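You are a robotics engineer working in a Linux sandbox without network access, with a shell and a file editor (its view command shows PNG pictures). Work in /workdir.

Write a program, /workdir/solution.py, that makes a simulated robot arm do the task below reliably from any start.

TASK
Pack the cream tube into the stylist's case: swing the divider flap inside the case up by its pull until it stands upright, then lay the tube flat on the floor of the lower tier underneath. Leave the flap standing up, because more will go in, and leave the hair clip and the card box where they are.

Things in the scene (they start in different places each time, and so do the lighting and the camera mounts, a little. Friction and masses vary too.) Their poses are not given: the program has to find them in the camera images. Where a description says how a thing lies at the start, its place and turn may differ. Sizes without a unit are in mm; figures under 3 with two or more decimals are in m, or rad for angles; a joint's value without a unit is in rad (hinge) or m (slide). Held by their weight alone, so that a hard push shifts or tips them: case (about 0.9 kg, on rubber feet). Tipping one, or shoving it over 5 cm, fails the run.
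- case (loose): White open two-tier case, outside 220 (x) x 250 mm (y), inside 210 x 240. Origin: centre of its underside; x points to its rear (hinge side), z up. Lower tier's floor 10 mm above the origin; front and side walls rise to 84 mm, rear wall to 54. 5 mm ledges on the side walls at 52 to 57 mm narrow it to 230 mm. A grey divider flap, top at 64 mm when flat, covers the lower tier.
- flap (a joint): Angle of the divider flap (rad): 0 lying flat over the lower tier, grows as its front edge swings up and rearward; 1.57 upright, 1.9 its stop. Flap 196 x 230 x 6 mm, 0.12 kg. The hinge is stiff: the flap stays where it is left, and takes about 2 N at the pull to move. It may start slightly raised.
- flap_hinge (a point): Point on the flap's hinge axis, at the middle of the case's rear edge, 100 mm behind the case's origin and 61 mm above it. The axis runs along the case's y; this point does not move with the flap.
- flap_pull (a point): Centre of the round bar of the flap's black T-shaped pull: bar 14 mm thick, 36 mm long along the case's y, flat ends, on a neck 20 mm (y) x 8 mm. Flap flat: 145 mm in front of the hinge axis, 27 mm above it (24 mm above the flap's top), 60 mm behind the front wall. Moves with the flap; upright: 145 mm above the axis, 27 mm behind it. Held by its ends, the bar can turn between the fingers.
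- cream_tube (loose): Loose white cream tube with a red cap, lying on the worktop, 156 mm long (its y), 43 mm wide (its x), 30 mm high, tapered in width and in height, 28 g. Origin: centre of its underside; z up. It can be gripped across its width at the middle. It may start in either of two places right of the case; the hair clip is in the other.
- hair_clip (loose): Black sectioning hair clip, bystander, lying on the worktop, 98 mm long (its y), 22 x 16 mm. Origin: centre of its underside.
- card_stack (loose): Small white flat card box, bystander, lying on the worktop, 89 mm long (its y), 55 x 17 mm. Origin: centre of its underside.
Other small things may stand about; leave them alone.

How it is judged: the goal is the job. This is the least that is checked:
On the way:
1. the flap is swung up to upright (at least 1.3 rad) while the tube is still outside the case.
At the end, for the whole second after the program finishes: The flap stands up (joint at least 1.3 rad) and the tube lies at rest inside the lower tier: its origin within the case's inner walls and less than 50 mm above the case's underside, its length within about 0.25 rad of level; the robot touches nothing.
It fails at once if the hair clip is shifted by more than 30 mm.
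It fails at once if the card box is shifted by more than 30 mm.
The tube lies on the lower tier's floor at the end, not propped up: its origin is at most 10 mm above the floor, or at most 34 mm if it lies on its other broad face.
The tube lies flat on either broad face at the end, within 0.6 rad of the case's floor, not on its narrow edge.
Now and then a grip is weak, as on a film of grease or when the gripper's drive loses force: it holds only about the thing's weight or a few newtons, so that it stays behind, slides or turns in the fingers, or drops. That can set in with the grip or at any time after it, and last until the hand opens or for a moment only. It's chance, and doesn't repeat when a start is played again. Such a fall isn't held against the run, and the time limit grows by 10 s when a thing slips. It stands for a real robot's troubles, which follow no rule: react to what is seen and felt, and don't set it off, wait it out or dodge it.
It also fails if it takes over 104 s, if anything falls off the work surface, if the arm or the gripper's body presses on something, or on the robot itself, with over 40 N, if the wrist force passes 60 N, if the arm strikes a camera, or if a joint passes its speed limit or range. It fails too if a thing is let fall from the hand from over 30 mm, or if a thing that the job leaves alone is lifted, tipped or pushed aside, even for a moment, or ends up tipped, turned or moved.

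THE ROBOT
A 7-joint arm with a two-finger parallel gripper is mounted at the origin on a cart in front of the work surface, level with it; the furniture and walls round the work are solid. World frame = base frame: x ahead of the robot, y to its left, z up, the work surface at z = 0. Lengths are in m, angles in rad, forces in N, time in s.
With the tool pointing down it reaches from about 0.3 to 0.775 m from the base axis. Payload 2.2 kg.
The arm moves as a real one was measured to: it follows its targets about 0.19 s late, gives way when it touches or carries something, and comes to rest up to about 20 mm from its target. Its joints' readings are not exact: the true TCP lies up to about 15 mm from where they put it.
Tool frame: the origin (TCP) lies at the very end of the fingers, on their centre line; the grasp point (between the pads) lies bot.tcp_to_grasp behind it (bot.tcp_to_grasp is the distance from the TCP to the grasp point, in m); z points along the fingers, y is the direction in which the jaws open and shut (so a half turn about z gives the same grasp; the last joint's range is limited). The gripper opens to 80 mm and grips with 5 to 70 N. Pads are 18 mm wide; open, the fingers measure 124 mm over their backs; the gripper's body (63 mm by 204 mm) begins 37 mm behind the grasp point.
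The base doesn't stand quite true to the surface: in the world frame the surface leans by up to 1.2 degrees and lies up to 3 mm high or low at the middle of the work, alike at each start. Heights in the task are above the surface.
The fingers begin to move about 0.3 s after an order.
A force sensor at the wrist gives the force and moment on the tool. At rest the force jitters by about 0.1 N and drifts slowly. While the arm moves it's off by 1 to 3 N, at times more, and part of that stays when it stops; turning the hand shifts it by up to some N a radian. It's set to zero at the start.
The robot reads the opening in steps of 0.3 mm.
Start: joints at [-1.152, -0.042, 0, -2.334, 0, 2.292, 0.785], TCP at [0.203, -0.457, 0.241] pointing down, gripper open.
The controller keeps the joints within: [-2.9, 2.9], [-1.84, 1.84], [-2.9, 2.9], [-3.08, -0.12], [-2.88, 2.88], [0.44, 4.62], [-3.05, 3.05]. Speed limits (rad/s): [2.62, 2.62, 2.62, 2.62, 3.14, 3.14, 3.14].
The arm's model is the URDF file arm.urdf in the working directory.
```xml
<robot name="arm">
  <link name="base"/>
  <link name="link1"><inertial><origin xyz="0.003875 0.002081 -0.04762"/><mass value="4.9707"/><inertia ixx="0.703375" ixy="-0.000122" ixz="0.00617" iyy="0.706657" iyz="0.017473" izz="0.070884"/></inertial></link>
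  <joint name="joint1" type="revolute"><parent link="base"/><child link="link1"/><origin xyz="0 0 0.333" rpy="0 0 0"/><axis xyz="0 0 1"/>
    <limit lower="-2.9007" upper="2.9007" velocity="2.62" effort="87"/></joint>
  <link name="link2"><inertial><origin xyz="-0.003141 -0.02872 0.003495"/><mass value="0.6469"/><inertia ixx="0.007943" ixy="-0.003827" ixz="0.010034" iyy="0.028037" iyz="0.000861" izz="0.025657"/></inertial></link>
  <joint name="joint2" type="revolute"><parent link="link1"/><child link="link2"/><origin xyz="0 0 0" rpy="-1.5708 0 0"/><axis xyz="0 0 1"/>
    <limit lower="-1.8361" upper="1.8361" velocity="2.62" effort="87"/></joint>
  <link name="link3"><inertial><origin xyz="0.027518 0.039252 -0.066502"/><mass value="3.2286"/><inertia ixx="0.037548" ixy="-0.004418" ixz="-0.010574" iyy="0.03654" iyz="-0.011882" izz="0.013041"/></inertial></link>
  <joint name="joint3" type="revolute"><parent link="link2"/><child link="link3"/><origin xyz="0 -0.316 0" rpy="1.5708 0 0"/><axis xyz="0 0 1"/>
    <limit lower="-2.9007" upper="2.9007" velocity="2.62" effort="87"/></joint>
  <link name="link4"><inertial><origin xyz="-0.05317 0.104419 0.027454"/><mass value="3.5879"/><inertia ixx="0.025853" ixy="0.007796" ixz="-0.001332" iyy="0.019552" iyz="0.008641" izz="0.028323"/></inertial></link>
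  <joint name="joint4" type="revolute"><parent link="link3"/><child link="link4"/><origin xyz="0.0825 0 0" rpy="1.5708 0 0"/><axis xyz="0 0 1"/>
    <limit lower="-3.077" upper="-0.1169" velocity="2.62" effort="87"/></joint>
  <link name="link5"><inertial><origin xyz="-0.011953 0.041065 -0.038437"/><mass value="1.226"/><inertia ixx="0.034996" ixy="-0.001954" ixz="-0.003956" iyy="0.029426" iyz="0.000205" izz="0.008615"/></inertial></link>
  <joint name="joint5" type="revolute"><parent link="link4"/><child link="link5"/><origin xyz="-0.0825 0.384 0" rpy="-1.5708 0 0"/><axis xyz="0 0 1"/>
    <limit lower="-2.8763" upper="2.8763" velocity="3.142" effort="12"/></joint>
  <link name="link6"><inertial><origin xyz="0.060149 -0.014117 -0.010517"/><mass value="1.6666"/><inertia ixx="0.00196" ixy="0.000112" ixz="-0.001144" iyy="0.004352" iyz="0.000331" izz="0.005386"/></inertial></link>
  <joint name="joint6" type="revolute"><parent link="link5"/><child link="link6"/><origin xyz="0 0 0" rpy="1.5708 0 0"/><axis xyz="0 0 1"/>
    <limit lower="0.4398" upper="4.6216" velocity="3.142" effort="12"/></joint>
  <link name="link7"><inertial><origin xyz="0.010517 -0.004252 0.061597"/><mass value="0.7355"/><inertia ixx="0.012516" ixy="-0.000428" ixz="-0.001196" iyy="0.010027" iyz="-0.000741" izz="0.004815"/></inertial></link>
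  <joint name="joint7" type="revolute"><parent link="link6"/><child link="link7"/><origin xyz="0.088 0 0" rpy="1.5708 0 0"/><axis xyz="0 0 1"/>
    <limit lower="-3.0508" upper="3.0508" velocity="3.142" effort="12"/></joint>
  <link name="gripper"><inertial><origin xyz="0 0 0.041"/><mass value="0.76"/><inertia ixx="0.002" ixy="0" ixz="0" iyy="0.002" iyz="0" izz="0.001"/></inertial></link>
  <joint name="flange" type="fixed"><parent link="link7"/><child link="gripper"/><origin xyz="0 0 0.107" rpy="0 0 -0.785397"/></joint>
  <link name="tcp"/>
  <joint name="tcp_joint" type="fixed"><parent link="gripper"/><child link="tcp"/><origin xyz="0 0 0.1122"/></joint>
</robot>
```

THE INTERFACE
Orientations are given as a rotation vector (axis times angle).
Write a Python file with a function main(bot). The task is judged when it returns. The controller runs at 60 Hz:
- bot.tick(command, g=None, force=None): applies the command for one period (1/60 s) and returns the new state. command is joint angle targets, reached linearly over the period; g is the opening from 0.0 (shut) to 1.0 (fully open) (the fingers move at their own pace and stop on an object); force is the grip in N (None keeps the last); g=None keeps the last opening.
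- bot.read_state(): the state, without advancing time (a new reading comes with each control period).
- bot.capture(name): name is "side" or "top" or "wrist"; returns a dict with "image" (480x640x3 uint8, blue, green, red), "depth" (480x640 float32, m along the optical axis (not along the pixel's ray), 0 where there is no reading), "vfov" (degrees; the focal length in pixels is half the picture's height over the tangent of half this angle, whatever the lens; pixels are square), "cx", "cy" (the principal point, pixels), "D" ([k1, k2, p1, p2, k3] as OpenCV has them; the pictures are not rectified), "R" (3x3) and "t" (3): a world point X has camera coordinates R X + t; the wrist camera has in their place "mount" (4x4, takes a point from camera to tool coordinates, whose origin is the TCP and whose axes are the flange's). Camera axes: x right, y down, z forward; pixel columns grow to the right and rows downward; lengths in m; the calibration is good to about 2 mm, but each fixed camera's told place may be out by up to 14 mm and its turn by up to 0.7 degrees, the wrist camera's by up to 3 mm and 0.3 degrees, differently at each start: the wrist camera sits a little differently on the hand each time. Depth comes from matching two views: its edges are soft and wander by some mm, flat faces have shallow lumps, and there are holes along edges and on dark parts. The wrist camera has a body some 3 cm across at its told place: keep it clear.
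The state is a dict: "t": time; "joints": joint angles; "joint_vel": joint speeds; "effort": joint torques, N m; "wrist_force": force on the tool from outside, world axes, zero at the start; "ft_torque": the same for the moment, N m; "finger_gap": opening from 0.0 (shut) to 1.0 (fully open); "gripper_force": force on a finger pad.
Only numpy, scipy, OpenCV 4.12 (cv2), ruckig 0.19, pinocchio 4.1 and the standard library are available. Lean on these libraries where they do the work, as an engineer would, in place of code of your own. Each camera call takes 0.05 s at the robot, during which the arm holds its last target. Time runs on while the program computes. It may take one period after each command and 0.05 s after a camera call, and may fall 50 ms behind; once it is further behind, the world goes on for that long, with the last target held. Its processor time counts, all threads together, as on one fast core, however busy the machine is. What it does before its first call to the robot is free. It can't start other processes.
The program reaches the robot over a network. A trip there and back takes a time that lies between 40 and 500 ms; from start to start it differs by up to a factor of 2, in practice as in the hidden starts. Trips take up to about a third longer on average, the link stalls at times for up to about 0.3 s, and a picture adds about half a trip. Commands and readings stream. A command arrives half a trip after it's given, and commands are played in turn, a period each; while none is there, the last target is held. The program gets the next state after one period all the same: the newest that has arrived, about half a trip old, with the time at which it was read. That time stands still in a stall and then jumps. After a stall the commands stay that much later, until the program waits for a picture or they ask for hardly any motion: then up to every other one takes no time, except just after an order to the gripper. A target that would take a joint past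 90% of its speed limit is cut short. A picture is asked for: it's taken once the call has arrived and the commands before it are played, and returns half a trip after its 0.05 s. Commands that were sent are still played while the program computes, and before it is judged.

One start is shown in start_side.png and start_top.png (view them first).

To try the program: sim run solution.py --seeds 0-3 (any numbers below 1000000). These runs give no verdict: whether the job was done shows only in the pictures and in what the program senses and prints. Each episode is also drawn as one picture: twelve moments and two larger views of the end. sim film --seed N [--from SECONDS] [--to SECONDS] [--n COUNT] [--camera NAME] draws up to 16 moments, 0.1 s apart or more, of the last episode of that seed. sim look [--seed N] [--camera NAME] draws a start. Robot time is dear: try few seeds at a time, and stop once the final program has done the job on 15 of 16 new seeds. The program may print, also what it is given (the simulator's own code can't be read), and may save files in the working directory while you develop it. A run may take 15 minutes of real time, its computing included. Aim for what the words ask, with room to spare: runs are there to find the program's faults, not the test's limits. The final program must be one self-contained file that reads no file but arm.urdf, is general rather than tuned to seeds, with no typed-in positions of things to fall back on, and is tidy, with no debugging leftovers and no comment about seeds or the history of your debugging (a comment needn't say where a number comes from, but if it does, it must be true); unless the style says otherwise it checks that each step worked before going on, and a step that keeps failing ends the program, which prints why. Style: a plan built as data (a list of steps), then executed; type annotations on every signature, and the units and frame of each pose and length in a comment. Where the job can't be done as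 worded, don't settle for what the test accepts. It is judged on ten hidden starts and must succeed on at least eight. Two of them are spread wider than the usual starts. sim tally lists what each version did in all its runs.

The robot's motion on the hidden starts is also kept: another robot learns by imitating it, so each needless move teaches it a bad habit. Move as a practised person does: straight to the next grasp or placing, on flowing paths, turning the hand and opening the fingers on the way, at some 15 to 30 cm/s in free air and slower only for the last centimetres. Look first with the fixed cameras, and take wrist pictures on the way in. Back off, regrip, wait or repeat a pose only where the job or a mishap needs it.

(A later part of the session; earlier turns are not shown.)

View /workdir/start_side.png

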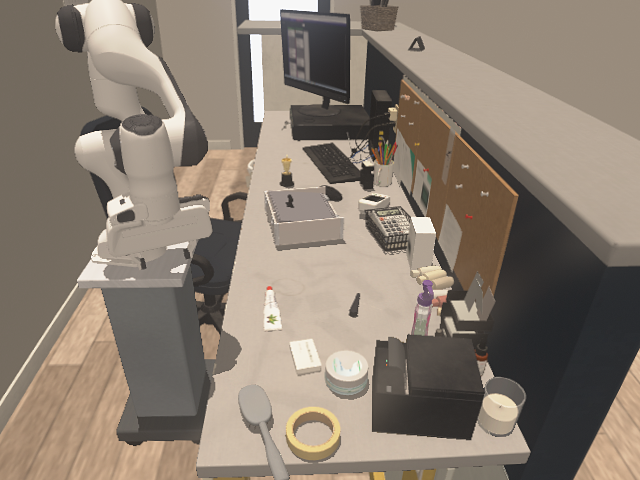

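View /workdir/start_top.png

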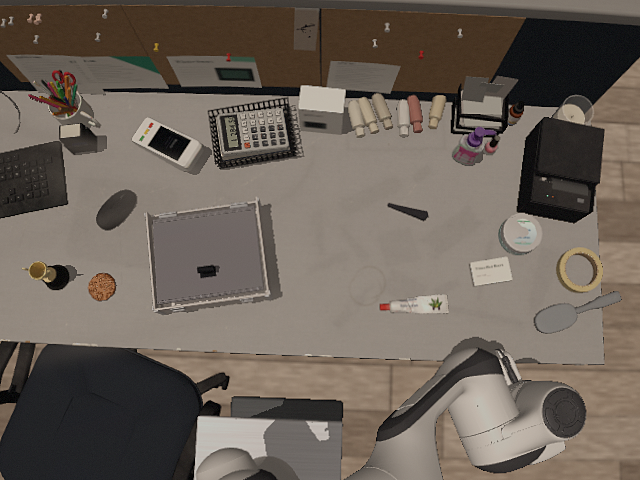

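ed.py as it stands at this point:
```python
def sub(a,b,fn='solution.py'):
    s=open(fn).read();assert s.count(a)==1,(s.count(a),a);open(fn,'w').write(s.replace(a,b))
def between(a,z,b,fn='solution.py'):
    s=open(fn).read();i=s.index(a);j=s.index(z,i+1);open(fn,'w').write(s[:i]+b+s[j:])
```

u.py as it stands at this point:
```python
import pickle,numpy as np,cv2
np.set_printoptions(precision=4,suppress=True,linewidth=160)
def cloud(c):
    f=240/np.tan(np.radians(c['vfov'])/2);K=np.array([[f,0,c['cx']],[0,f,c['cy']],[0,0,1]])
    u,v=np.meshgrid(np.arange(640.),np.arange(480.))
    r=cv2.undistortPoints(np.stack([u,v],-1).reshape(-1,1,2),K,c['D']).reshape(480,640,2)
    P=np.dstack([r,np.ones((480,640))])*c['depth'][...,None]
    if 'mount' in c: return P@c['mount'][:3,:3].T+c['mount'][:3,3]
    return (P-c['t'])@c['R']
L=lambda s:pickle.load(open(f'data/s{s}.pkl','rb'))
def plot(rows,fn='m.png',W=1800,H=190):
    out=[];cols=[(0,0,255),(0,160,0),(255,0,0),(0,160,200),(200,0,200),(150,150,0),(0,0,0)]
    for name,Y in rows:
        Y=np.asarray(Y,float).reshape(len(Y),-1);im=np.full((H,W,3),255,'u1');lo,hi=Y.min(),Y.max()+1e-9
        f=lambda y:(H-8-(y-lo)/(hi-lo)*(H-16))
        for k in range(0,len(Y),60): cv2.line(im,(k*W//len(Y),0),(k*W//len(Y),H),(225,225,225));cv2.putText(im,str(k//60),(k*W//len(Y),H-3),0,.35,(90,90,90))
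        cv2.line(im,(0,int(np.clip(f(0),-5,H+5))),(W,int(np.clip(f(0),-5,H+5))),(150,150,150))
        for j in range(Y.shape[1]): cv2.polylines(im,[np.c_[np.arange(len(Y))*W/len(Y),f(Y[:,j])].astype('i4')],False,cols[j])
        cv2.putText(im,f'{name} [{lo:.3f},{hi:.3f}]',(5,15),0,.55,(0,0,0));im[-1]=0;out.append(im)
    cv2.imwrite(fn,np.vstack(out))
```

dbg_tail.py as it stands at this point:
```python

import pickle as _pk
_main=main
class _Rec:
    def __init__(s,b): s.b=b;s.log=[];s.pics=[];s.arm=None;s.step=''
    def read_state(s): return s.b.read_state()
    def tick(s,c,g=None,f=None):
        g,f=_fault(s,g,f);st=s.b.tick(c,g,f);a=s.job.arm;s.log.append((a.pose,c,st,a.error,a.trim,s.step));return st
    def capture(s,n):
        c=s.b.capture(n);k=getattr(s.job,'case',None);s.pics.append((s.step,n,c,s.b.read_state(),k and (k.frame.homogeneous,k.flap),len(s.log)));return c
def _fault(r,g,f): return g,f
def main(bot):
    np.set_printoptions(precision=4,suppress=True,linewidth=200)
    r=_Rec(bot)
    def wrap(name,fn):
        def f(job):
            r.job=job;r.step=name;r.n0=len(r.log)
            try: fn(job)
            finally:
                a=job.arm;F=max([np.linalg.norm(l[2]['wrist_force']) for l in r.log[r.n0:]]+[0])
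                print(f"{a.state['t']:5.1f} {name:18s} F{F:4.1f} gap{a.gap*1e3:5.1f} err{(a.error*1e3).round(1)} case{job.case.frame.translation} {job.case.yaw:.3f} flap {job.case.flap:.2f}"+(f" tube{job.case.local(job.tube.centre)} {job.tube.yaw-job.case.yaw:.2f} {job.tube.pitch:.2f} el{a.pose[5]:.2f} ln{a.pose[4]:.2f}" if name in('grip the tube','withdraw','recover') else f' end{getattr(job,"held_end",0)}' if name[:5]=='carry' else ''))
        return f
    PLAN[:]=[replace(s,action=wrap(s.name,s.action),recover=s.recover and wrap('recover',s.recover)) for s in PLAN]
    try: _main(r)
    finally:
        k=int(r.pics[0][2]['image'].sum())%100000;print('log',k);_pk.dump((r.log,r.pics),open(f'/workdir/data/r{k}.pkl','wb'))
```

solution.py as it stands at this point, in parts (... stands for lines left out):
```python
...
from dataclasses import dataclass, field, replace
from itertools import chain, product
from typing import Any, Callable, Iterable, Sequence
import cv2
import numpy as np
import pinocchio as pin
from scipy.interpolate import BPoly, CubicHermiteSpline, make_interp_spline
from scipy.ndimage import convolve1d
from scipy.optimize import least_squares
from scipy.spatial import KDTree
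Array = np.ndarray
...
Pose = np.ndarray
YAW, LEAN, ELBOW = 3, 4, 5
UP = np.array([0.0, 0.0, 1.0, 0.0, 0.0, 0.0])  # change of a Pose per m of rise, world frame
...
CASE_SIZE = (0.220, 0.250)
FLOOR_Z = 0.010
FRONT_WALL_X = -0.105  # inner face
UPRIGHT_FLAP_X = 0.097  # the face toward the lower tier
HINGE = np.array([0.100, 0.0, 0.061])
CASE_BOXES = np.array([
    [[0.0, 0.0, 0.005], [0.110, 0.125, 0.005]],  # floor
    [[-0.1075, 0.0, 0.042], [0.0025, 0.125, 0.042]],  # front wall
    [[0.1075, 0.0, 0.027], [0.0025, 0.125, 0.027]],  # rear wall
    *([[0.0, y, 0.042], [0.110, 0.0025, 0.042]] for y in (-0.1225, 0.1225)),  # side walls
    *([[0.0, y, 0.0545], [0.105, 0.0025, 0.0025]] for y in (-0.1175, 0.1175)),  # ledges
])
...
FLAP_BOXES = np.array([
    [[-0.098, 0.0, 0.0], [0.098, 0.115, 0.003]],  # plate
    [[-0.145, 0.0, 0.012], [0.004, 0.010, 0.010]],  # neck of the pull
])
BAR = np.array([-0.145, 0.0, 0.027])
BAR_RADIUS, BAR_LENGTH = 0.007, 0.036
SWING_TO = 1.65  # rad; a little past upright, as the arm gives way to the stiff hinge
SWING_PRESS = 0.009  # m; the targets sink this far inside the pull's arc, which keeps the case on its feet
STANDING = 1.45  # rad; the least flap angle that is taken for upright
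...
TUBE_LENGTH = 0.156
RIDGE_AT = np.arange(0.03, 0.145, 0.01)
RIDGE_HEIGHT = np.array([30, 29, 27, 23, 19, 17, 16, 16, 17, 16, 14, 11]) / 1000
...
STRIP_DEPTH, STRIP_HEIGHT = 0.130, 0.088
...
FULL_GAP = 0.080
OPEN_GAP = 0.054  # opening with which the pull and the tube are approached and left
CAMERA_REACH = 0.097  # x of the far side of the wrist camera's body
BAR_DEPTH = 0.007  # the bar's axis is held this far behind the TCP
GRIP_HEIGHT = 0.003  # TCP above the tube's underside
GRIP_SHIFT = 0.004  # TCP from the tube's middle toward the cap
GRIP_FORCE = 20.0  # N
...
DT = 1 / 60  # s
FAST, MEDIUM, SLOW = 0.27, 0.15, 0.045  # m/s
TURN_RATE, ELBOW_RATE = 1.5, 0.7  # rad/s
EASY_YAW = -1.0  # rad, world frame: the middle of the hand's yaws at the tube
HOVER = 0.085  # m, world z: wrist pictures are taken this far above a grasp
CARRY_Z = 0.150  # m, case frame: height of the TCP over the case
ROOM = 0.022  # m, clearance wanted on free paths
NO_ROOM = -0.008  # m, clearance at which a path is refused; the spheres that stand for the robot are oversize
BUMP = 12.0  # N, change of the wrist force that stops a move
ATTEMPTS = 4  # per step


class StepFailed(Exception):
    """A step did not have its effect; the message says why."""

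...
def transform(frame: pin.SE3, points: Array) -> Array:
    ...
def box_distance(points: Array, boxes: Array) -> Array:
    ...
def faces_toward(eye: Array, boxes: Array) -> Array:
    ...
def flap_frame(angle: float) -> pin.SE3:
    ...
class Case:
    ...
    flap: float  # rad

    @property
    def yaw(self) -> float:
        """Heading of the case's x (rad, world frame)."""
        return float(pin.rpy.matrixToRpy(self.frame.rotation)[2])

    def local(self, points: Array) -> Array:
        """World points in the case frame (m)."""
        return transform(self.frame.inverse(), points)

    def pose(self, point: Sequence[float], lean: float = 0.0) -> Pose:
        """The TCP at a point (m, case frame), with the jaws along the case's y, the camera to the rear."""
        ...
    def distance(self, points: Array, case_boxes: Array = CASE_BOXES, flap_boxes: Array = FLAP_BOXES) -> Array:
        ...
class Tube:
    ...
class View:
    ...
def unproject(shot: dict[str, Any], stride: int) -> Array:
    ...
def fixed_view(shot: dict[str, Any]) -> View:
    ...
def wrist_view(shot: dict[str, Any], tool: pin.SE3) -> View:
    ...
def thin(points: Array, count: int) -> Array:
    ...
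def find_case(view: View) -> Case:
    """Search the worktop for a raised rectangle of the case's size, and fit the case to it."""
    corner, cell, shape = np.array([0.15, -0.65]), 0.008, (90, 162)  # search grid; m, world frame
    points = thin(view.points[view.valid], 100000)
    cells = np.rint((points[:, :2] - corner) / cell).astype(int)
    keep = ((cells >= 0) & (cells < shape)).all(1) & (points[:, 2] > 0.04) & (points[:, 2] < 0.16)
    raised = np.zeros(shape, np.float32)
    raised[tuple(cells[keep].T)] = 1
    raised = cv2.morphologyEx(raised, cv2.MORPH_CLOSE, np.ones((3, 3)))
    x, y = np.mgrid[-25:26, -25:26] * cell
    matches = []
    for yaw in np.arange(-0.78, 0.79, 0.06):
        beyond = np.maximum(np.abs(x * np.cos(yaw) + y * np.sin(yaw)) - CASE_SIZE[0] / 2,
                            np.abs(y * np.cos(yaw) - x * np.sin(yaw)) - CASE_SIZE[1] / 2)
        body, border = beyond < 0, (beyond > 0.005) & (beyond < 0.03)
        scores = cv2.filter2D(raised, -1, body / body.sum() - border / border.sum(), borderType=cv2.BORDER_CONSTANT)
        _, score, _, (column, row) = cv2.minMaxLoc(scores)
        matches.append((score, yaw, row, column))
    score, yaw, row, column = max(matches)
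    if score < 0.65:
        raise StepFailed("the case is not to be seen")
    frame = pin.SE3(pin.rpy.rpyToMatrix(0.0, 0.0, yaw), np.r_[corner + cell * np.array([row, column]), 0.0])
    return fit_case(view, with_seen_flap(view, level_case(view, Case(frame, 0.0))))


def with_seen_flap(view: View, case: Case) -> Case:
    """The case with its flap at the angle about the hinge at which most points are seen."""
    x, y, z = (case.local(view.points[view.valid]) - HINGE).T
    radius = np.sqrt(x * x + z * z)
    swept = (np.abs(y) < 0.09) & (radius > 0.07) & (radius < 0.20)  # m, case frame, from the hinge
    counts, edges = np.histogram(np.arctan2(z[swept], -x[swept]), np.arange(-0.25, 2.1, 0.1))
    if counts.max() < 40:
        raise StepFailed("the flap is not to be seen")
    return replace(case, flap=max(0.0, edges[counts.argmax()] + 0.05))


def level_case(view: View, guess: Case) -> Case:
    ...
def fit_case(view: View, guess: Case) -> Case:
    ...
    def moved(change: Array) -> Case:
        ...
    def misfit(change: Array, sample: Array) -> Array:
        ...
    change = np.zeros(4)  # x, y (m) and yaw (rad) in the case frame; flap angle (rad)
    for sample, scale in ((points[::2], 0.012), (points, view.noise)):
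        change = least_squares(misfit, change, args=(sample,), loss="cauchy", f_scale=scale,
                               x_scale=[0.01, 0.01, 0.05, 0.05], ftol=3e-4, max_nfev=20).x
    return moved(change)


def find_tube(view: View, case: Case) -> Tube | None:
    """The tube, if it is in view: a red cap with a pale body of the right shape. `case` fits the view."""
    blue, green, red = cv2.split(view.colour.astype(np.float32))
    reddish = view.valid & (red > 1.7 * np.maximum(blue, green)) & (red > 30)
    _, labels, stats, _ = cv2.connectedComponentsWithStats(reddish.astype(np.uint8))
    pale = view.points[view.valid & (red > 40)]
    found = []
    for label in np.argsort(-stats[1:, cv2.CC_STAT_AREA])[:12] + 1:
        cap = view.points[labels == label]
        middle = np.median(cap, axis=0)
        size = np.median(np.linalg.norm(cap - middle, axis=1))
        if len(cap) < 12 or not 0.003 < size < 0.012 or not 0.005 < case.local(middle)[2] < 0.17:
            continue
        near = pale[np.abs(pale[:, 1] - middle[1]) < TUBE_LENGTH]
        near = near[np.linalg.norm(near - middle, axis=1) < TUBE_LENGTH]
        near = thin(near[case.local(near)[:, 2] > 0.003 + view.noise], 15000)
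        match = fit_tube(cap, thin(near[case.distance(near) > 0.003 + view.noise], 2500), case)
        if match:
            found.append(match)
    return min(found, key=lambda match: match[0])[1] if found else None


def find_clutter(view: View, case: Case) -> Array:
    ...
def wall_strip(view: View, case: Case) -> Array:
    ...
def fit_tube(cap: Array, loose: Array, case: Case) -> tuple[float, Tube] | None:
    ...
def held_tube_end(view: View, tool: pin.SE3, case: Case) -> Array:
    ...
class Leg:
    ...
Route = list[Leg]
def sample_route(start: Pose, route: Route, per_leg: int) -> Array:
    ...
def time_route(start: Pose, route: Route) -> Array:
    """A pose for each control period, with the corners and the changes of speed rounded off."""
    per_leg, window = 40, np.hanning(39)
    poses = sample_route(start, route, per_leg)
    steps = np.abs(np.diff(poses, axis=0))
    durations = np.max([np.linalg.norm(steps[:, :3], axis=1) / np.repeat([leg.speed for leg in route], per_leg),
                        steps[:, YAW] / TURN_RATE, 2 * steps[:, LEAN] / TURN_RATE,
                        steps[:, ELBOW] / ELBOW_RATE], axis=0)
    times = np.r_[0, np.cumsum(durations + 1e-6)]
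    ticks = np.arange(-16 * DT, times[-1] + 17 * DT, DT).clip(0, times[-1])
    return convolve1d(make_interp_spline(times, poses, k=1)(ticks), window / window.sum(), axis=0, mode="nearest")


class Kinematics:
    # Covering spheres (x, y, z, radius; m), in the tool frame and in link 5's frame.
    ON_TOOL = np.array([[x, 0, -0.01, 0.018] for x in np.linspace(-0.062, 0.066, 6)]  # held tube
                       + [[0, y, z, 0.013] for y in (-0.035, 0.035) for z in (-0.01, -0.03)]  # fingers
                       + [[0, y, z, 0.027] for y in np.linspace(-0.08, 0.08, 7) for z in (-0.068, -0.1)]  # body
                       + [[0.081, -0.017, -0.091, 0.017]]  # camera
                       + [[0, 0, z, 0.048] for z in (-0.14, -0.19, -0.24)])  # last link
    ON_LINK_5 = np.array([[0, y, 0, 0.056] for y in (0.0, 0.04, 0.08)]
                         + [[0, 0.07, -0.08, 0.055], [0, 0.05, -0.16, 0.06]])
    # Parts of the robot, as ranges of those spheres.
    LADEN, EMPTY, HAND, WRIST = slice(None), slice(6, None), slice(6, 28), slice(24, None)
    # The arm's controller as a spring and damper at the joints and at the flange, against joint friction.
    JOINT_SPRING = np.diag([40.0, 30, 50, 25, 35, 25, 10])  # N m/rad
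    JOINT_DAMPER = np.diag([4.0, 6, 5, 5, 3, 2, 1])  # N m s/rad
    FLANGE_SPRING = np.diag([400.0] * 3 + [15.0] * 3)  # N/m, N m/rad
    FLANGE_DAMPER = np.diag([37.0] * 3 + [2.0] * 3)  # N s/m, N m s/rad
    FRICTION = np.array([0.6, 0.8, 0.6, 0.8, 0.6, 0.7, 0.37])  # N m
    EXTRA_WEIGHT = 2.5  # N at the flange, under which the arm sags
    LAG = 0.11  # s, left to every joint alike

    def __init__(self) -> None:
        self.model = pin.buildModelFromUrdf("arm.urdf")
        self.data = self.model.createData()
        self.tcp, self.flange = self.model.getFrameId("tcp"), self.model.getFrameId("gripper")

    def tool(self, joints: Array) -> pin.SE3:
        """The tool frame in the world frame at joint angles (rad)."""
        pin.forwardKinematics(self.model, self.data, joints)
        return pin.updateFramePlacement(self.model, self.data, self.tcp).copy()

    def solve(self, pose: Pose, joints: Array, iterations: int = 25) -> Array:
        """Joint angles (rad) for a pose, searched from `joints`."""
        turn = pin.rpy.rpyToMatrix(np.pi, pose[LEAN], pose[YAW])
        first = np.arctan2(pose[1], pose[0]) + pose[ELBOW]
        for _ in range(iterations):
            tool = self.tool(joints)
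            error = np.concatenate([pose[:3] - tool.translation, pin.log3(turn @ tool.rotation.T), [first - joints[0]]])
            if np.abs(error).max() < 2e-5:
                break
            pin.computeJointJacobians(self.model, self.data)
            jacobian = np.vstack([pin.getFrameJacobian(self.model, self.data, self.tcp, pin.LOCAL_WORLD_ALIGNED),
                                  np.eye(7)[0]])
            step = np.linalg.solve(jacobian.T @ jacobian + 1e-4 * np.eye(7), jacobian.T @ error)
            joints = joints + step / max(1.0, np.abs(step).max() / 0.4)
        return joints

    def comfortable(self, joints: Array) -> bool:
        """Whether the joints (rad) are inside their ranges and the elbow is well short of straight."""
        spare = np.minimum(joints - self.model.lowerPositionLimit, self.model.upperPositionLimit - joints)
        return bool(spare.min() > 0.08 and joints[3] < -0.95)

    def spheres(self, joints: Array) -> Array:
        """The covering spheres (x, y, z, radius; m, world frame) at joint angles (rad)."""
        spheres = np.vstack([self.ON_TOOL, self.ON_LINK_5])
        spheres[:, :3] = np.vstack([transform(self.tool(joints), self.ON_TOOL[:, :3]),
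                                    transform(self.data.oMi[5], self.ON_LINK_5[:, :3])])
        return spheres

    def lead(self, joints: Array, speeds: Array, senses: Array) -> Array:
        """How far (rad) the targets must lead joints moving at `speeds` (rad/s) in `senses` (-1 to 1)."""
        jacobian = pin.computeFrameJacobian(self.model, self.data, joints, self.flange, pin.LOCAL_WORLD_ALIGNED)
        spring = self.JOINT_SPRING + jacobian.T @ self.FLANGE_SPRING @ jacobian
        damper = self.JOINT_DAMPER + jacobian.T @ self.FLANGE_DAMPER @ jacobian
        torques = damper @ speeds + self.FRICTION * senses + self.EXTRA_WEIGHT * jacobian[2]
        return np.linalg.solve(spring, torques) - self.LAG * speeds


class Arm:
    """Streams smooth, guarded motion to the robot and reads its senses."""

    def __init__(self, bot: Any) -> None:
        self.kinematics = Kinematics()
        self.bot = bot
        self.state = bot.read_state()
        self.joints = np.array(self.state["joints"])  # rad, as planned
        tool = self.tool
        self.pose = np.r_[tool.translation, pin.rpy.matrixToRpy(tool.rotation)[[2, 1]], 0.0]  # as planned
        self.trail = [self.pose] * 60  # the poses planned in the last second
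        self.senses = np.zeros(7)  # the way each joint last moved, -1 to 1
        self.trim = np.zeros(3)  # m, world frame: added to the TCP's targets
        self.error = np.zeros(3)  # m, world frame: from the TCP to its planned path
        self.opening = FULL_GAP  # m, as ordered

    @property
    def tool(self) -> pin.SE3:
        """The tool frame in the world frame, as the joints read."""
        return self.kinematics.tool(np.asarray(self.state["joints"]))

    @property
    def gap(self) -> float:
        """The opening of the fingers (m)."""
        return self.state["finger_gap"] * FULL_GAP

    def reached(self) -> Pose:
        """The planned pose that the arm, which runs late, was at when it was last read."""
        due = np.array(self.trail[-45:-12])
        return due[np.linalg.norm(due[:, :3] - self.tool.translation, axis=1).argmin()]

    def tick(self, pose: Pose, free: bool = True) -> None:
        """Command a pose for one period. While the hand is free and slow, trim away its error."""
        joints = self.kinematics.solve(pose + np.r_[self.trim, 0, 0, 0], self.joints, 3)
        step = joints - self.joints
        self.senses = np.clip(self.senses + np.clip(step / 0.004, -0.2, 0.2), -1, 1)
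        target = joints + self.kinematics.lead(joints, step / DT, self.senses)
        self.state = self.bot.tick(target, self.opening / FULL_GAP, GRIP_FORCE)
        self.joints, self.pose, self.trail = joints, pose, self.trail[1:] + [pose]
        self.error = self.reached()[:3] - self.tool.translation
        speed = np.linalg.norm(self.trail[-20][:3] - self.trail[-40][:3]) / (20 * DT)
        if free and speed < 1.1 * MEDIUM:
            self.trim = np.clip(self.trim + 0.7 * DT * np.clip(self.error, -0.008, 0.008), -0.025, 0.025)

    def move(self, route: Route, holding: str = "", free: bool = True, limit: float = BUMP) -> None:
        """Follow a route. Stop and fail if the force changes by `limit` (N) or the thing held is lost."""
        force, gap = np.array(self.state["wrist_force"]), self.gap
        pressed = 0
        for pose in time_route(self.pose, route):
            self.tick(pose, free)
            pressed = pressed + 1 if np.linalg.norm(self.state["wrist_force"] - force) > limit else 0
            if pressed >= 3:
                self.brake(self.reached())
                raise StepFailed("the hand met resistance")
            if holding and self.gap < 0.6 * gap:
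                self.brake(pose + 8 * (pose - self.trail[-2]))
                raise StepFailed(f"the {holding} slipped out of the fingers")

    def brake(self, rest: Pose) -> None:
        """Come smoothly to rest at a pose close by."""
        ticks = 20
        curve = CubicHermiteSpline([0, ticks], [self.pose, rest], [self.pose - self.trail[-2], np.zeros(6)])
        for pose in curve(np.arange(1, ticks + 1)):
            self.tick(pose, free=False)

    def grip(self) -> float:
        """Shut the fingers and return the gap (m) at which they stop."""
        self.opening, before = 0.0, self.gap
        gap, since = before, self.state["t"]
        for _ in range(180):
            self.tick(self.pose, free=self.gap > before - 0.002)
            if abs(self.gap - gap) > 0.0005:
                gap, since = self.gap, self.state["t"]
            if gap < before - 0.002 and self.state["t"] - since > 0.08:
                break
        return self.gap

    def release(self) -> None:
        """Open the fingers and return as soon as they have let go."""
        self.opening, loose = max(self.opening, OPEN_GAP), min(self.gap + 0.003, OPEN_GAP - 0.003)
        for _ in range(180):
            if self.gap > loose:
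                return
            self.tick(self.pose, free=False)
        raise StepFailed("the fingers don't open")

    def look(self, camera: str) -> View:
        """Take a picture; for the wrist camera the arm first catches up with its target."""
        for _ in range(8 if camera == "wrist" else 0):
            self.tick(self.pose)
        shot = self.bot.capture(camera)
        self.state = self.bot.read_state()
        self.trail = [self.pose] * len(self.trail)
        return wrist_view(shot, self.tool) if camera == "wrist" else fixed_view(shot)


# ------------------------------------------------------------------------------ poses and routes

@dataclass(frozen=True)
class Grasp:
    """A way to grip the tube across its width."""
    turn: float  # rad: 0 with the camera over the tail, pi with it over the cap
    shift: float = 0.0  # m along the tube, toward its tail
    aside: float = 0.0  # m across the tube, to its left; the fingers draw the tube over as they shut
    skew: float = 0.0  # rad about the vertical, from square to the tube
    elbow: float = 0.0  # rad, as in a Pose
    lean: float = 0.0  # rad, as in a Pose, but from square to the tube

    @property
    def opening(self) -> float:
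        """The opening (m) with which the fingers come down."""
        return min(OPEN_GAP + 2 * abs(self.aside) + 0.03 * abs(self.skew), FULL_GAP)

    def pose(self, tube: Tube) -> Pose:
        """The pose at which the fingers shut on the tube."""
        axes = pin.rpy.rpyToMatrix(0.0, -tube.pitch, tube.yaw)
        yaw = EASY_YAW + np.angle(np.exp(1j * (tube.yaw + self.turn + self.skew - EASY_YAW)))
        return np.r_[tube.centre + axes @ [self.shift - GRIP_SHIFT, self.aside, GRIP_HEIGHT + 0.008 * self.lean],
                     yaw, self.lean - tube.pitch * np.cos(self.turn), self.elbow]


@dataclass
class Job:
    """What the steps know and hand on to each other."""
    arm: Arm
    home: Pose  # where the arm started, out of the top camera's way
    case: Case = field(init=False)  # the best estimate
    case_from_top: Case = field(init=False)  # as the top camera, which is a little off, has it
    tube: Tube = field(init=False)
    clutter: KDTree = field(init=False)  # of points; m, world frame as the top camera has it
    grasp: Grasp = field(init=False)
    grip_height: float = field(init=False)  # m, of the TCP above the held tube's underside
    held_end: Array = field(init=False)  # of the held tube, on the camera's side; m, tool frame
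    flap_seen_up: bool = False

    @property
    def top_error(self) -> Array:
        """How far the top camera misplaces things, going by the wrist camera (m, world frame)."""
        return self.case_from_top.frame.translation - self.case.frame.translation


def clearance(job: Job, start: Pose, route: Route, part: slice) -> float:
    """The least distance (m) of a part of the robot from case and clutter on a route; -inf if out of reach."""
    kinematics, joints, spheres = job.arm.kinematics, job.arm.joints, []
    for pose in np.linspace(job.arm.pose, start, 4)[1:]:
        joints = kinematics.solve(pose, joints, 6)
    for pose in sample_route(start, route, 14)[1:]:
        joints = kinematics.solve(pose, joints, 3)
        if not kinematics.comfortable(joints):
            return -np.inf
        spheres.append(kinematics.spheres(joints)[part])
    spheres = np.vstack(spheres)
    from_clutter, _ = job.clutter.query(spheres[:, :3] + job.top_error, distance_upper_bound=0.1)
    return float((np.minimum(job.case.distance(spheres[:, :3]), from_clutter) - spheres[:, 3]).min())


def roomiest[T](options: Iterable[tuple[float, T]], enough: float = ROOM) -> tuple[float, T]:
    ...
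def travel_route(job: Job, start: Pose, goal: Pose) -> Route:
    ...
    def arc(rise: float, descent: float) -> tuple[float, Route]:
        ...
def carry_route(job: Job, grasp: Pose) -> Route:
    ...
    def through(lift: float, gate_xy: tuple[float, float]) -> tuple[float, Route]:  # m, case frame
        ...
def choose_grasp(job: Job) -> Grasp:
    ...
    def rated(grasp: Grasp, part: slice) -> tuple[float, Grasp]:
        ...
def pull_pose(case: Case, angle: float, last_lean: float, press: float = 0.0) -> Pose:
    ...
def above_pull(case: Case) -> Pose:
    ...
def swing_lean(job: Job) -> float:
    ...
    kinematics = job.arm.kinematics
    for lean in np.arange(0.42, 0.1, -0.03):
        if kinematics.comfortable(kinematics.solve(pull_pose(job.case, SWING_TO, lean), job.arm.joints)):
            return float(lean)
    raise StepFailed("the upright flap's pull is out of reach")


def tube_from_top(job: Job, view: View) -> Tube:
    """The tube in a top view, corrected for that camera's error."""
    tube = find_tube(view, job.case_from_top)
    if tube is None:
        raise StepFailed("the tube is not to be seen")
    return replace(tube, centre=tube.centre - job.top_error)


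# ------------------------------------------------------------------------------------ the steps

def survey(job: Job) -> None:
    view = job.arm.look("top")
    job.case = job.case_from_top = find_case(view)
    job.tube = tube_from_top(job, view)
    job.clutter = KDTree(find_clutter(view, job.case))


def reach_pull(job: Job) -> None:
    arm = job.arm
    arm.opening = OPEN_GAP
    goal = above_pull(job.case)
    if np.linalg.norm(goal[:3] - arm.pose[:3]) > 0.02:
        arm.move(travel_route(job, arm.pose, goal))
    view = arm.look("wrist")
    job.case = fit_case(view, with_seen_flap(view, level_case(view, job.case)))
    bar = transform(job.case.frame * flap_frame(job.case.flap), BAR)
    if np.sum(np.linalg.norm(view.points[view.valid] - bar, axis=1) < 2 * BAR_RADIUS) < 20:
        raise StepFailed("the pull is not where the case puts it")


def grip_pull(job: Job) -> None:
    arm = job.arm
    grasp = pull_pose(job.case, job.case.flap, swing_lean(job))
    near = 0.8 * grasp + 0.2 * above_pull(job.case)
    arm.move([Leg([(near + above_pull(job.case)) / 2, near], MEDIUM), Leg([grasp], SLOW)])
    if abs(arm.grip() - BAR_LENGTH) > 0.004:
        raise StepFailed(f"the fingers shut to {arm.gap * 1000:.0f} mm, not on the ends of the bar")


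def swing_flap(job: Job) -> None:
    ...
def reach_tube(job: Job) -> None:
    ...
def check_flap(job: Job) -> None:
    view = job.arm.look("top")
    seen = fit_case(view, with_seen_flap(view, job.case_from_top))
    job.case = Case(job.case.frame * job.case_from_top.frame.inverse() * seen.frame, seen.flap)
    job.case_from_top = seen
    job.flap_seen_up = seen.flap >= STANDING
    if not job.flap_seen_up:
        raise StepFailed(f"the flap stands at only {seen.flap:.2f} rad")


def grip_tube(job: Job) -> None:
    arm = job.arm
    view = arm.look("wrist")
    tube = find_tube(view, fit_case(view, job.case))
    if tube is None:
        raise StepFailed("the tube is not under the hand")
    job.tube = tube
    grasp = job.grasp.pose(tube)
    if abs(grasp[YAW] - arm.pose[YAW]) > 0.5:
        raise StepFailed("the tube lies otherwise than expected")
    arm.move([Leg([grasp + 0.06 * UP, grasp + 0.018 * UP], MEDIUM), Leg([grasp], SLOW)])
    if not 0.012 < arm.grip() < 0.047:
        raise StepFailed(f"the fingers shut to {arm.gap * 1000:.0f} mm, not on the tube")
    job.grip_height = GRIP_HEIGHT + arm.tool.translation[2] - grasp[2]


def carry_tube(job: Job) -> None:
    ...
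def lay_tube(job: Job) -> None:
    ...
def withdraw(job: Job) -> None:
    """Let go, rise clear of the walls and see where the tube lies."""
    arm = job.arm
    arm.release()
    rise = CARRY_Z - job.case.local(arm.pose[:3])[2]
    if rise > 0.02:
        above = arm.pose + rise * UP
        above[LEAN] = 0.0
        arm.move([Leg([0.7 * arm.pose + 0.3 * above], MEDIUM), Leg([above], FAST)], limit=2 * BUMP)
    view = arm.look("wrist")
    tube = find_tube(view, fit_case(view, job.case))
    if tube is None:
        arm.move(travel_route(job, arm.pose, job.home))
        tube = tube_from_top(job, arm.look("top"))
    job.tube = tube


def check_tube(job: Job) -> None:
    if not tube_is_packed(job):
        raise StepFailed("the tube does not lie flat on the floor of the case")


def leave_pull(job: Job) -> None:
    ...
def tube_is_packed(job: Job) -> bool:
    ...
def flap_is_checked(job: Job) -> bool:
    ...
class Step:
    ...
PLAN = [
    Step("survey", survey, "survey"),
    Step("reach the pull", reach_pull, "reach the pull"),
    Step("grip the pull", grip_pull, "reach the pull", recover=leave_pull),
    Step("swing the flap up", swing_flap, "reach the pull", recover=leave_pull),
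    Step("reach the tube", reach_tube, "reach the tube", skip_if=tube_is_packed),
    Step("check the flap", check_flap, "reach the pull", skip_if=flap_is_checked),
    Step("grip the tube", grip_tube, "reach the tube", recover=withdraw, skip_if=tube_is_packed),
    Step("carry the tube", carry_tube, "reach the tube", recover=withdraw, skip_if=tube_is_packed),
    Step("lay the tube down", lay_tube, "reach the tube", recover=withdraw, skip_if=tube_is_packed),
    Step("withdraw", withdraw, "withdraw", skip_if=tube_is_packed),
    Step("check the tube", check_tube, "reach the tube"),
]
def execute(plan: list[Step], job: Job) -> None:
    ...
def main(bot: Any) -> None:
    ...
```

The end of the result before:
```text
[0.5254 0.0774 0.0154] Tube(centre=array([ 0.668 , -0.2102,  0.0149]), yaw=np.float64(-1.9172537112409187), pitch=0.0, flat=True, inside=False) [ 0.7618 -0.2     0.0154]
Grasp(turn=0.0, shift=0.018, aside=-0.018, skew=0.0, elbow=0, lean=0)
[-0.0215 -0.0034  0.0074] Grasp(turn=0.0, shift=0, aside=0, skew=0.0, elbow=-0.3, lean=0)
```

```bash
cd /workdir; python3 - <<'E'
from ed import *
sub('''    def local(self, points''','''    def shifted(self, shift: Array) -> "Case":
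        """The case moved by a shift (m, world frame)."""
        return replace(self, frame=pin.SE3(self.frame.rotation, self.frame.translation + shift))

    def local(self, points''')
sub("    case_from_top: Case = field(init=False)  # as the top camera, which is a little off, has it\n","")
sub("    case: Case = field(init=False)  # the best estimate","    case: Case = field(init=False)")
between("    flap_seen_up: bool = False","def clearance",'''    # How far the top camera misplaces things, going by the first wrist picture; m, world frame.
    top_error: Array = field(default_factory=lambda: np.zeros(3))
    flap_seen_up: bool = False


''')
between("def tube_from_top","# ------","")
between("def survey","def reach_pull",'''def survey(job: Job) -> None:
    """Find the case, the tube and what stands about them with the top camera."""
    view = job.arm.look("top")
    job.case = find_case(view)
    job.tube = find_tube(view, job.case)
    job.clutter = KDTree(find_clutter(view, job.case))


''')
between("    job.case = fit_case(view, with_seen_flap(view, level_case(view, job.case)))","def grip_pull",'''    case = fit_case_and_flap(view, job.case)
    bar = transform(case.frame * flap_frame(case.flap), BAR)
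    if np.sum(np.linalg.norm(view.points[view.valid] - bar, axis=1) < 2 * BAR_RADIUS) < 20:
        raise StepFailed("the pull is not where the case puts it")
    if not job.top_error.any():
        job.top_error = job.case.frame.translation - case.frame.translation
        job.tube = replace(job.tube, centre=job.tube.centre - job.top_error)
    job.case = case


''')
sub("fit_case(view, with_seen_flap(view, level_case(view, Case(frame, 0.0))))","fit_case_and_flap(view, Case(frame, 0.0))")
sub('''def with_seen_flap(view: View, case: Case) -> Case:
    """The case with its flap at the angle about the hinge at which most points are seen."""
''','''def fit_case_and_flap(view: View, guess: Case) -> Case:
    """Fit the case, starting with its flap at the angle about the hinge at which most points are seen."""
    case = level_case(view, guess)
''')
sub("return replace(case, flap=max(0.0, edges[counts.argmax()] + 0.05))","return fit_case(view, replace(case, flap=max(0.0, edges[counts.argmax()] + 0.05)))")
between('''    view = job.arm.look("top")
    seen =''',"    job.flap_seen_up = seen",'''    seen = fit_case_and_flap(job.arm.look("top"), job.case.shifted(job.top_error))
    job.case = seen.shifted(-job.top_error)
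''')
sub('''-> Tube | None:
    """The tube, if it is in view: a red''','''-> Tube:
    """The tube: a red''')
sub("    return min(found, key=lambda match: match[0])[1] if found else None",'''    if not found:
        raise StepFailed("the tube is not to be seen")
    return min(found, key=lambda match: match[0])[1]''')
sub('''    tube = find_tube(view, fit_case(view, job.case))
    if tube is None:
        raise StepFailed("the tube is not under the hand")
    job.tube = tube
    grasp = job.grasp.pose(tube)''','''    job.tube = find_tube(view, fit_case(view, job.case))
    grasp = job.grasp.pose(job.tube)''')
between('''    tube = find_tube(view, fit_case(view, job.case))
    if tube is None:
        arm.move''',"def check_tube",'''    try:
        job.tube = find_tube(view, fit_case(view, job.case))
    except StepFailed:
        arm.move(travel_route(job, arm.pose, job.home))
        view = arm.look("top")
        tube = find_tube(view, fit_case(view, job.case.shifted(job.top_error)))
        job.tube = replace(tube, centre=tube.centre - job.top_error)


''')
sub('force, gap = np.array(self.state["wrist_force"]), self.gap','force, gap = self.force, self.gap')
sub('np.linalg.norm(self.state["wrist_force"] - force) > limit','self.force > force + limit')
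sub("if the force changes by","if the force grows by");sub("N, change of the wrist","N, rise of the wrist")
sub('''    def reached(''','''    @property
    def force(self) -> float:
        """The size of the force on the tool (N)."""
        return float(np.linalg.norm(self.state["wrist_force"]))

    def reached(''')
E
cat > mk.py <<'E'
import sys
from u import *
F=eval(sys.argv[1]);F={int(L(s)['top']['image'].sum())%100000:v for s,v in F.items()}
open('dbgf.py','w').write(open('solution.py').read()+open('dbg_tail.py').read()+f'''
_F={F}
def _fault(r,g,f):
    if not hasattr(r,'k'): r.k=int(r.pics[0][2]['image'].sum())%100000;r.t0=None
    name,n,d=_F[r.k]
    if r.t0 is None and r.step.startswith(name) and len(r.log)-r.n0>=n: r.t0=len(r.log);r.g=r.job.arm.gap/.08+(.2 if d>10 else .015)
    if r.t0 is not None and len(r.log)<r.t0+d: return r.g,f
    return g,f
''')
E
python3 mk.py "{1:('swing',30,20),2:('swing',75,20),3:('carry',20,20),4:('carry',55,20),6:('carry',80,20),7:('carry',95,20),8:('carry',50,7),9:('lay',5,20)}"; sim run dbgf.py --seeds 1,2,3,4,6,7,8,9 | grep -v -E "survey|check the tube  " | cut -c1-200 | sed 's/err\[[^]]*\]//'
```

```text
seed 1: ran (30.91 s, 0.62 s of it while the program computed)
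  peaks (forces smoothed over 0.04 s; joint_speed as a share of its limit): {'wrist_N': 4.42, 'joint_speed': 0.45}
  printed:
      3.9 reach the pull     F 2.1 gap 54.1  case[0.5781 0.0662 0.0066] -0.040 flap 0.18
      6.3 grip the pull      F 1.6 gap 35.6  case[0.5781 0.0662 0.0066] -0.040 flap 0.18
      8.3 swing the flap up  F 4.9 gap  0.6  case[0.5781 0.0662 0.0066] -0.040 flap 1.65
    8.3 s: 'swing the flap up' failed: the pull slipped out of the fingers
     10.3 recover            F 1.7 gap 54.1  case[0.5781 0.0662 0.0066] -0.040 flap 1.65 tube[ 0.0304 -0.3134 -0.0046] -1.26 0.00 el0.00 ln0.00
     10.7 reach the pull     F 1.6 gap 54.1  case[0.5804 0.0609 0.0009] -0.045 flap 0.47
     14.1 grip the pull      F 5.0 gap 35.6  case[0.5804 0.0609 0.0009] -0.045 flap 0.47
     15.8 swing the flap up  F 4.7 gap 35.6  case[0.5804 0.0609 0.0009] -0.045 flap 1.65
     19.4 reach the tube     F 4.2 gap 54.1  case[0.5804 0.0609 0.0009] -0.045 flap 1.65
     19.8 check the flap     F 0.0 gap 54.1  case[0.5801 0.0657 0.0068] -0.040 flap 1.60
     22.7 grip the tube      F 1.1 gap 31.7  case[0.5801 0.0657 0.0068] -0.040 flap 1.60 tube[ 0.0246 -0.3075  0.0024] -1.26 0.00 el0.00 ln0.00
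     25.4 carry the tube     F 2.8 gap 31.7  case[0.5778 0.065  0.0066] -0.029 flap 1.60 end[ 0.0838 -0.0012  0.0006]
     27.1 lay the tube down  F 1.7 gap 31.7  case[0.5778 0.065  0.0066] -0.029 flap 1.60
     29.4 withdraw           F 1.8 gap 54.1  case[0.5778 0.065  0.0066] -0.029 flap 1.60 tube[-0.0071 -0.0005  0.0099] -0.00 0.00 el0.00 ln0.00
    Done: the flap stands at 1.60 rad and the tube lies flat in the lower tier.
    log 75845
seed 2: ran (33.94 s, 0.63 s of it while the program computed)
  peaks (forces smoothed over 0.04 s; joint_speed as a share of its limit): {'wrist_N': 4.81, 'joint_speed': 0.4}
  printed:
      4.1 reach the pull     F 2.3 gap 54.1  case[0.4965 0.1198 0.0076] -0.120 flap 0.12
      6.5 grip the pull      F 5.5 gap 35.6  case[0.4965 0.1198 0.0076] -0.120 flap 0.12
      8.5 swing the flap up  F 5.7 gap 49.1  case[0.4965 0.1198 0.0076] -0.120 flap 1.65
     11.5 reach the tube     F 1.9 gap 54.1  case[0.4965 0.1198 0.0076] -0.120 flap 1.65
     12.0 check the flap     F 0.0 gap 54.1  case[0.4988 0.1166 0.0078] -0.119 flap 1.20
    12.0 s: 'check the flap' failed: the flap stands at only 1.20 rad
     14.7 reach the pull     F 2.4 gap 54.1  case[0.4995 0.1127 0.0031] -0.111 flap 1.22
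     17.1 grip the pull      F 4.2 gap 35.6  case[0.4995 0.1127 0.0031] -0.111 flap 1.22
     18.1 swing the flap up  F 4.1 gap 35.6  case[0.4995 0.1127 0.0031] -0.111 flap 1.65
     21.6 reach the tube     F 3.7 gap 54.1  case[0.4995 0.1127 0.0031] -0.111 flap 1.65
     22.2 check the flap     F 0.0 gap 54.1  case[0.4977 0.1162 0.0076] -0.113 flap 1.60
     25.2 grip the tube      F 1.6 gap 31.7  case[0.4977 0.1162 0.0076] -0.113 flap 1.60 tube[ 0.0915 -0.3655  0.0005] -1.96 0.00 el0.00 ln0.00
     28.3 carry the tube     F 2.6 gap 31.7  case[0.4973 0.1191 0.0068] -0.103 flap 1.60 end[0.0828 0.0006 0.0003]
     30.0 lay the tube down  F 1.7 gap 31.7  case[0.4973 0.1191 0.0068] -0.103 flap 1.60
     32.4 withdraw           F 5.6 gap 54.1  case[0.4973 0.1191 0.0068] -0.103 flap 1.60 tube[-0.0064 -0.0021  0.0111] 0.00 0.00 el0.00 ln0.00
    Done: the flap stands at 1.60 rad and the tube lies flat in the lower tier.
    log 23167
seed 3: ran (33.11 s, 0.61 s of it while the program computed)
  peaks (forces smoothed over 0.04 s; joint_speed as a share of its limit): {'wrist_N': 4.49, 'joint_speed': 0.45}
  printed:
      3.3 reach the pull     F 2.1 gap 54.1  case[ 0.5703 -0.0688  0.008 ] 0.051 flap 0.02
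      5.5 grip the pull      F 3.9 gap 35.6  case[ 0.5703 -0.0688  0.008 ] 0.051 flap 0.02
      7.6 swing the flap up  F 5.8 gap 35.6  case[ 0.5703 -0.0688  0.008 ] 0.051 flap 1.65
     11.2 reach the tube     F 4.2 gap 54.1  case[ 0.5703 -0.0688  0.008 ] 0.051 flap 1.65
     11.5 check the flap     F 0.0 gap 54.1  case[ 0.5738 -0.071   0.008 ] 0.044 flap 1.53
     14.2 grip the tube      F 1.6 gap 32.3  case[ 0.5738 -0.071   0.008 ] 0.044 flap 1.53 tube[-0.0224 -0.271  -0.0027] -1.46 0.00 el0.00 ln0.00
     16.3 carry the tube     F 2.5 gap  0.6  case[ 0.5738 -0.071   0.008 ] 0.044 flap 1.53 end0
    16.3 s: 'carry the tube' failed: the tube slipped out of the fingers
     20.3 recover            F 2.5 gap 54.1  case[ 0.5738 -0.071   0.008 ] 0.044 flap 1.53 tube[-0.0135 -0.2761  0.0001] -1.42 0.00 el0.00 ln0.01
     22.5 reach the tube     F 1.9 gap 54.1  case[ 0.5738 -0.071   0.008 ] 0.044 flap 1.53
     25.2 grip the tube      F 1.5 gap 32.6  case[ 0.5738 -0.071   0.008 ] 0.044 flap 1.53 tube[-0.0225 -0.2747 -0.0026] -1.41 0.00 el0.00 ln0.00
     27.8 carry the tube     F 3.0 gap 31.4  case[ 0.5723 -0.0705  0.0078] 0.062 flap 1.53 end[ 0.0868  0.0003 -0.001 ]
     29.5 lay the tube down  F 1.5 gap 31.4  case[ 0.5723 -0.0705  0.0078] 0.062 flap 1.53
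     31.6 withdraw           F 1.4 gap 54.1  case[ 0.5723 -0.0705  0.0078] 0.062 flap 1.53 tube[-0.0051 -0.004   0.0097] -0.00 0.00 el0.00 ln0.00
    Done: the flap stands at 1.53 rad and the tube lies flat in the lower tier.
    log 91102
seed 4: ran (35.13 s, 0.66 s of it while the program computed)
  peaks (forces smoothed over 0.04 s; joint_speed as a share of its limit): {'wrist_N': 4.21, 'joint_speed': 0.47}
  printed:
      3.7 reach the pull     F 2.3 gap 54.1  case[ 0.5537 -0.0111  0.0051] -0.212 flap 0.14
      6.2 grip the pull      F 5.5 gap 35.6  case[ 0.5537 -0.0111  0.0051] -0.212 flap 0.14
      8.2 swing the flap up  F 4.6 gap 35.6  case[ 0.5537 -0.0111  0.0051] -0.212 flap 1.65
     11.7 reach the tube     F 3.6 gap 54.1  case[ 0.5537 -0.0111  0.0051] -0.212 flap 1.65
     12.2 check the flap     F 0.0 gap 54.1  case[ 0.5538 -0.0128  0.0052] -0.217 flap 1.56
     15.1 grip the tube      F 1.5 gap 32.3  case[ 0.5538 -0.0128  0.0052] -0.217 flap 1.56 tube[ 0.053  -0.2892  0.0001] -1.40 0.00 el0.00 ln0.00
     17.6 carry the tube     F 3.2 gap  0.6  case[ 0.5538 -0.0128  0.0052] -0.217 flap 1.56 end0
    17.6 s: 'carry the tube' failed: the tube slipped out of the fingers
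     21.8 recover            F 1.9 gap 54.1  case[ 0.5538 -0.0128  0.0052] -0.217 flap 1.56 tube[-0.0062 -0.1982 -0.0001] -0.86 0.00 el0.00 ln0.01
     24.0 reach the tube     F 2.1 gap 79.9  case[ 0.5538 -0.0128  0.0052] -0.217 flap 1.56
     27.1 grip the tube      F 2.7 gap 35.6  case[ 0.5538 -0.0128  0.0052] -0.217 flap 1.56 tube[-0.0086 -0.1974 -0.0014] -0.87 0.00 el0.00 ln0.00
     29.5 carry the tube     F 2.6 gap 35.6  case[ 0.5541 -0.0129  0.0056] -0.201 flap 1.56 end[ 0.0606 -0.004   0.0009]
     31.2 lay the tube down  F 1.3 gap 35.6  case[ 0.5541 -0.0129  0.0056] -0.201 flap 1.56
     33.6 withdraw           F 2.0 gap 54.1  case[ 0.5541 -0.0129  0.0056] -0.201 flap 1.56 tube[-0.022  -0.0024  0.0089] -0.07 0.00 el0.00 ln0.00
    Done: the flap stands at 1.56 rad and the tube lies flat in the lower tier.
    log 54805
seed 6: ran (26.53 s, 0.91 s of it while the program computed)
  peaks (forces smoothed over 0.04 s; joint_speed as a share of its limit): {'wrist_N': 4.95, 'joint_speed': 0.43}
  printed:
      4.4 reach the pull     F 2.6 gap 54.1  case[0.5771 0.1426 0.0091] 0.129 flap 0.09
      6.9 grip the pull      F 6.5 gap 35.6  case[0.5771 0.1426 0.0091] 0.129 flap 0.09
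      8.9 swing the flap up  F 5.4 gap 35.6  case[0.5771 0.1426 0.0091] 0.129 flap 1.65
     12.7 reach the tube     F 4.7 gap 54.1  case[0.5771 0.1426 0.0091] 0.129 flap 1.65
     13.3 check the flap     F 0.0 gap 54.1  case[0.5799 0.1415 0.0089] 0.137 flap 1.55
     16.6 grip the tube      F 1.5 gap 32.3  case[0.5799 0.1415 0.0089] 0.137 flap 1.55 tube[-0.1063 -0.3619 -0.0035] -1.11 0.00 el0.00 ln0.00
     19.7 carry the tube     F 2.6 gap  0.6  case[0.5783 0.1416 0.0092] 0.140 flap 1.55 end0
    19.7 s: 'carry the tube' failed: the tube slipped out of the fingers
     24.6 recover            F 2.6 gap 54.1  case[0.5783 0.1416 0.0092] 0.140 flap 1.55 tube[-0.0556 -0.1641  0.0014] 0.37 0.00 el0.00 ln0.01
     24.6 reach the tube     F 0.0 gap 54.1  case[0.5783 0.1416 0.0092] 0.140 flap 1.55
    24.6 s: 'reach the tube' failed: the tube lies where the hand has no room to grip it
     24.6 reach the tube     F 0.0 gap 54.1  case[0.5783 0.1416 0.0092] 0.140 flap 1.55
    24.6 s: 'reach the tube' failed: the tube lies where the hand has no room to grip it
     24.6 reach the tube     F 0.0 gap 54.1  case[0.5783 0.1416 0.0092] 0.140 flap 1.55
    24.6 s: 'reach the tube' failed: the tube lies where the hand has no room to grip it
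     24.6 reach the tube     F 0.0 gap 54.1  case[0.5783 0.1416 0.0092] 0.140 flap 1.55
    Gave up: 'reach the tube' failed 4 times: the tube lies where the hand has no room to grip it
    log 52802
seed 7: ran (21.84 s, 0.47 s of it while the program computed)
  peaks (forces smoothed over 0.04 s; joint_speed as a share of its limit): {'wrist_N': 4.8, 'joint_speed': 0.45}
  printed:
      4.2 reach the pull     F 2.5 gap 54.1  case[0.5485 0.1008 0.0067] -0.269 flap 0.01
      6.5 grip the pull      F 1.5 gap 35.6  case[0.5485 0.1008 0.0067] -0.269 flap 0.01
      8.6 swing the flap up  F 5.8 gap 35.6  case[0.5485 0.1008 0.0067] -0.269 flap 1.65
     12.2 reach the tube     F 3.6 gap 54.1  case[0.5485 0.1008 0.0067] -0.269 flap 1.65
     12.9 check the flap     F 0.0 gap 54.1  case[0.5482 0.0999 0.0067] -0.273 flap 1.56
     16.0 grip the tube      F 1.1 gap 32.0  case[0.5482 0.0999 0.0067] -0.273 flap 1.56 tube[ 0.1017 -0.3768  0.0015] -0.87 0.00 el0.00 ln0.00
     19.1 carry the tube     F 2.3 gap  0.6  case[0.5487 0.1001 0.0077] -0.265 flap 1.56 end0
    19.1 s: 'carry the tube' failed: the tube slipped out of the fingers
     20.3 recover            F 0.7 gap 52.9  case[0.5487 0.1001 0.0077] -0.265 flap 1.56 tube[-0.0053 -0.0612  0.0101] -0.29 0.00 el0.00 ln0.00
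    Done: the flap stands at 1.56 rad and the tube lies flat in the lower tier.
    log 5529
seed 8: ran (25.16 s, 0.44 s of it while the program computed)
  peaks (forces smoothed over 0.04 s; joint_speed as a share of its limit): {'wrist_N': 4.3, 'joint_speed': 0.38}
  printed:
      4.3 reach the pull     F 2.7 gap 54.1  case[0.4457 0.2223 0.0084] 0.188 flap 0.07
      6.6 grip the pull      F 1.4 gap 35.6  case[0.4457 0.2223 0.0084] 0.188 flap 0.07
      8.7 swing the flap up  F 4.4 gap 35.6  case[0.4457 0.2223 0.0084] 0.188 flap 1.65
     12.9 reach the tube     F 3.7 gap 54.1  case[0.4457 0.2223 0.0084] 0.188 flap 1.65
     13.4 check the flap     F 0.0 gap 54.1  case[0.447  0.2229 0.0082] 0.184 flap 1.56
     16.3 grip the tube      F 1.4 gap 32.0  case[0.447  0.2229 0.0082] 0.184 flap 1.56 tube[-0.1197 -0.5039 -0.0002] -2.00 0.00 el0.00 ln0.00
     19.7 carry the tube     F 3.4 gap 32.0  case[0.447  0.2239 0.0089] 0.204 flap 1.56 end[ 0.0838 -0.0009 -0.001 ]
     21.4 lay the tube down  F 1.6 gap 32.0  case[0.447  0.2239 0.0089] 0.204 flap 1.56
     23.7 withdraw           F 2.3 gap 54.1  case[0.447  0.2239 0.0089] 0.204 flap 1.56 tube[-0.006  -0.0014  0.01  ] -0.01 0.00 el0.00 ln0.00
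    Done: the flap stands at 1.56 rad and the tube lies flat in the lower tier.
    log 99029
seed 9: ran (25.27 s, 0.42 s of it while the program computed)
  peaks (forces smoothed over 0.04 s; joint_speed as a share of its limit): {'wrist_N': 10.03, 'joint_speed': 0.47}
  printed:
      4.1 reach the pull     F 2.2 gap 54.1  case[0.5497 0.1325 0.0077] 0.002 flap 0.10
      6.5 grip the pull      F 4.0 gap 35.6  case[0.5497 0.1325 0.0077] 0.002 flap 0.10
      8.5 swing the flap up  F 5.3 gap 35.6  case[0.5497 0.1325 0.0077] 0.002 flap 1.65
     12.7 reach the tube     F 3.7 gap 54.1  case[0.5497 0.1325 0.0077] 0.002 flap 1.65
     13.3 check the flap     F 0.0 gap 54.1  case[0.5516 0.1307 0.0078] -0.006 flap 1.56
     16.2 grip the tube      F 1.7 gap 32.0  case[0.5516 0.1307 0.0078] -0.006 flap 1.56 tube[-0.1857 -0.4575 -0.0016] -2.05 0.00 el0.00 ln0.00
     19.6 carry the tube     F 3.1 gap 30.8  case[0.5516 0.1317 0.0077] 0.021 flap 1.56 end[0.0889 0.0003 0.0041]
     21.3 lay the tube down  F20.7 gap  0.6  case[0.5516 0.1317 0.0077] 0.021 flap 1.56
    21.3 s: 'lay the tube down' failed: the tube slipped out of the fingers
     23.8 recover            F10.0 gap 54.1  case[0.5516 0.1317 0.0077] 0.021 flap 1.56 tube[-0.0006 -0.0545  0.0096] -0.11 0.00 el0.00 ln0.00
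    Done: the flap stands at 1.56 rad and the tube lies flat in the lower tier.
    log 27485
seed 1 drawn, picture: /workdir/pics/film_34_1.png
seed 2 drawn, picture: /workdir/pics/film_34_2.png
seed 3 drawn, picture: /workdir/pics/film_34_3.png
seed 4 drawn, picture: /workdir/pics/film_34_4.png
seed 6 drawn, picture: /workdir/pics/film_34_6.png
seed 7 drawn, picture: /workdir/pics/film_34_7.png
seed 8 drawn, picture: /workdir/pics/film_34_8.png
seed 9 drawn, picture: /workdir/pics/film_34_9.png
8 run
```

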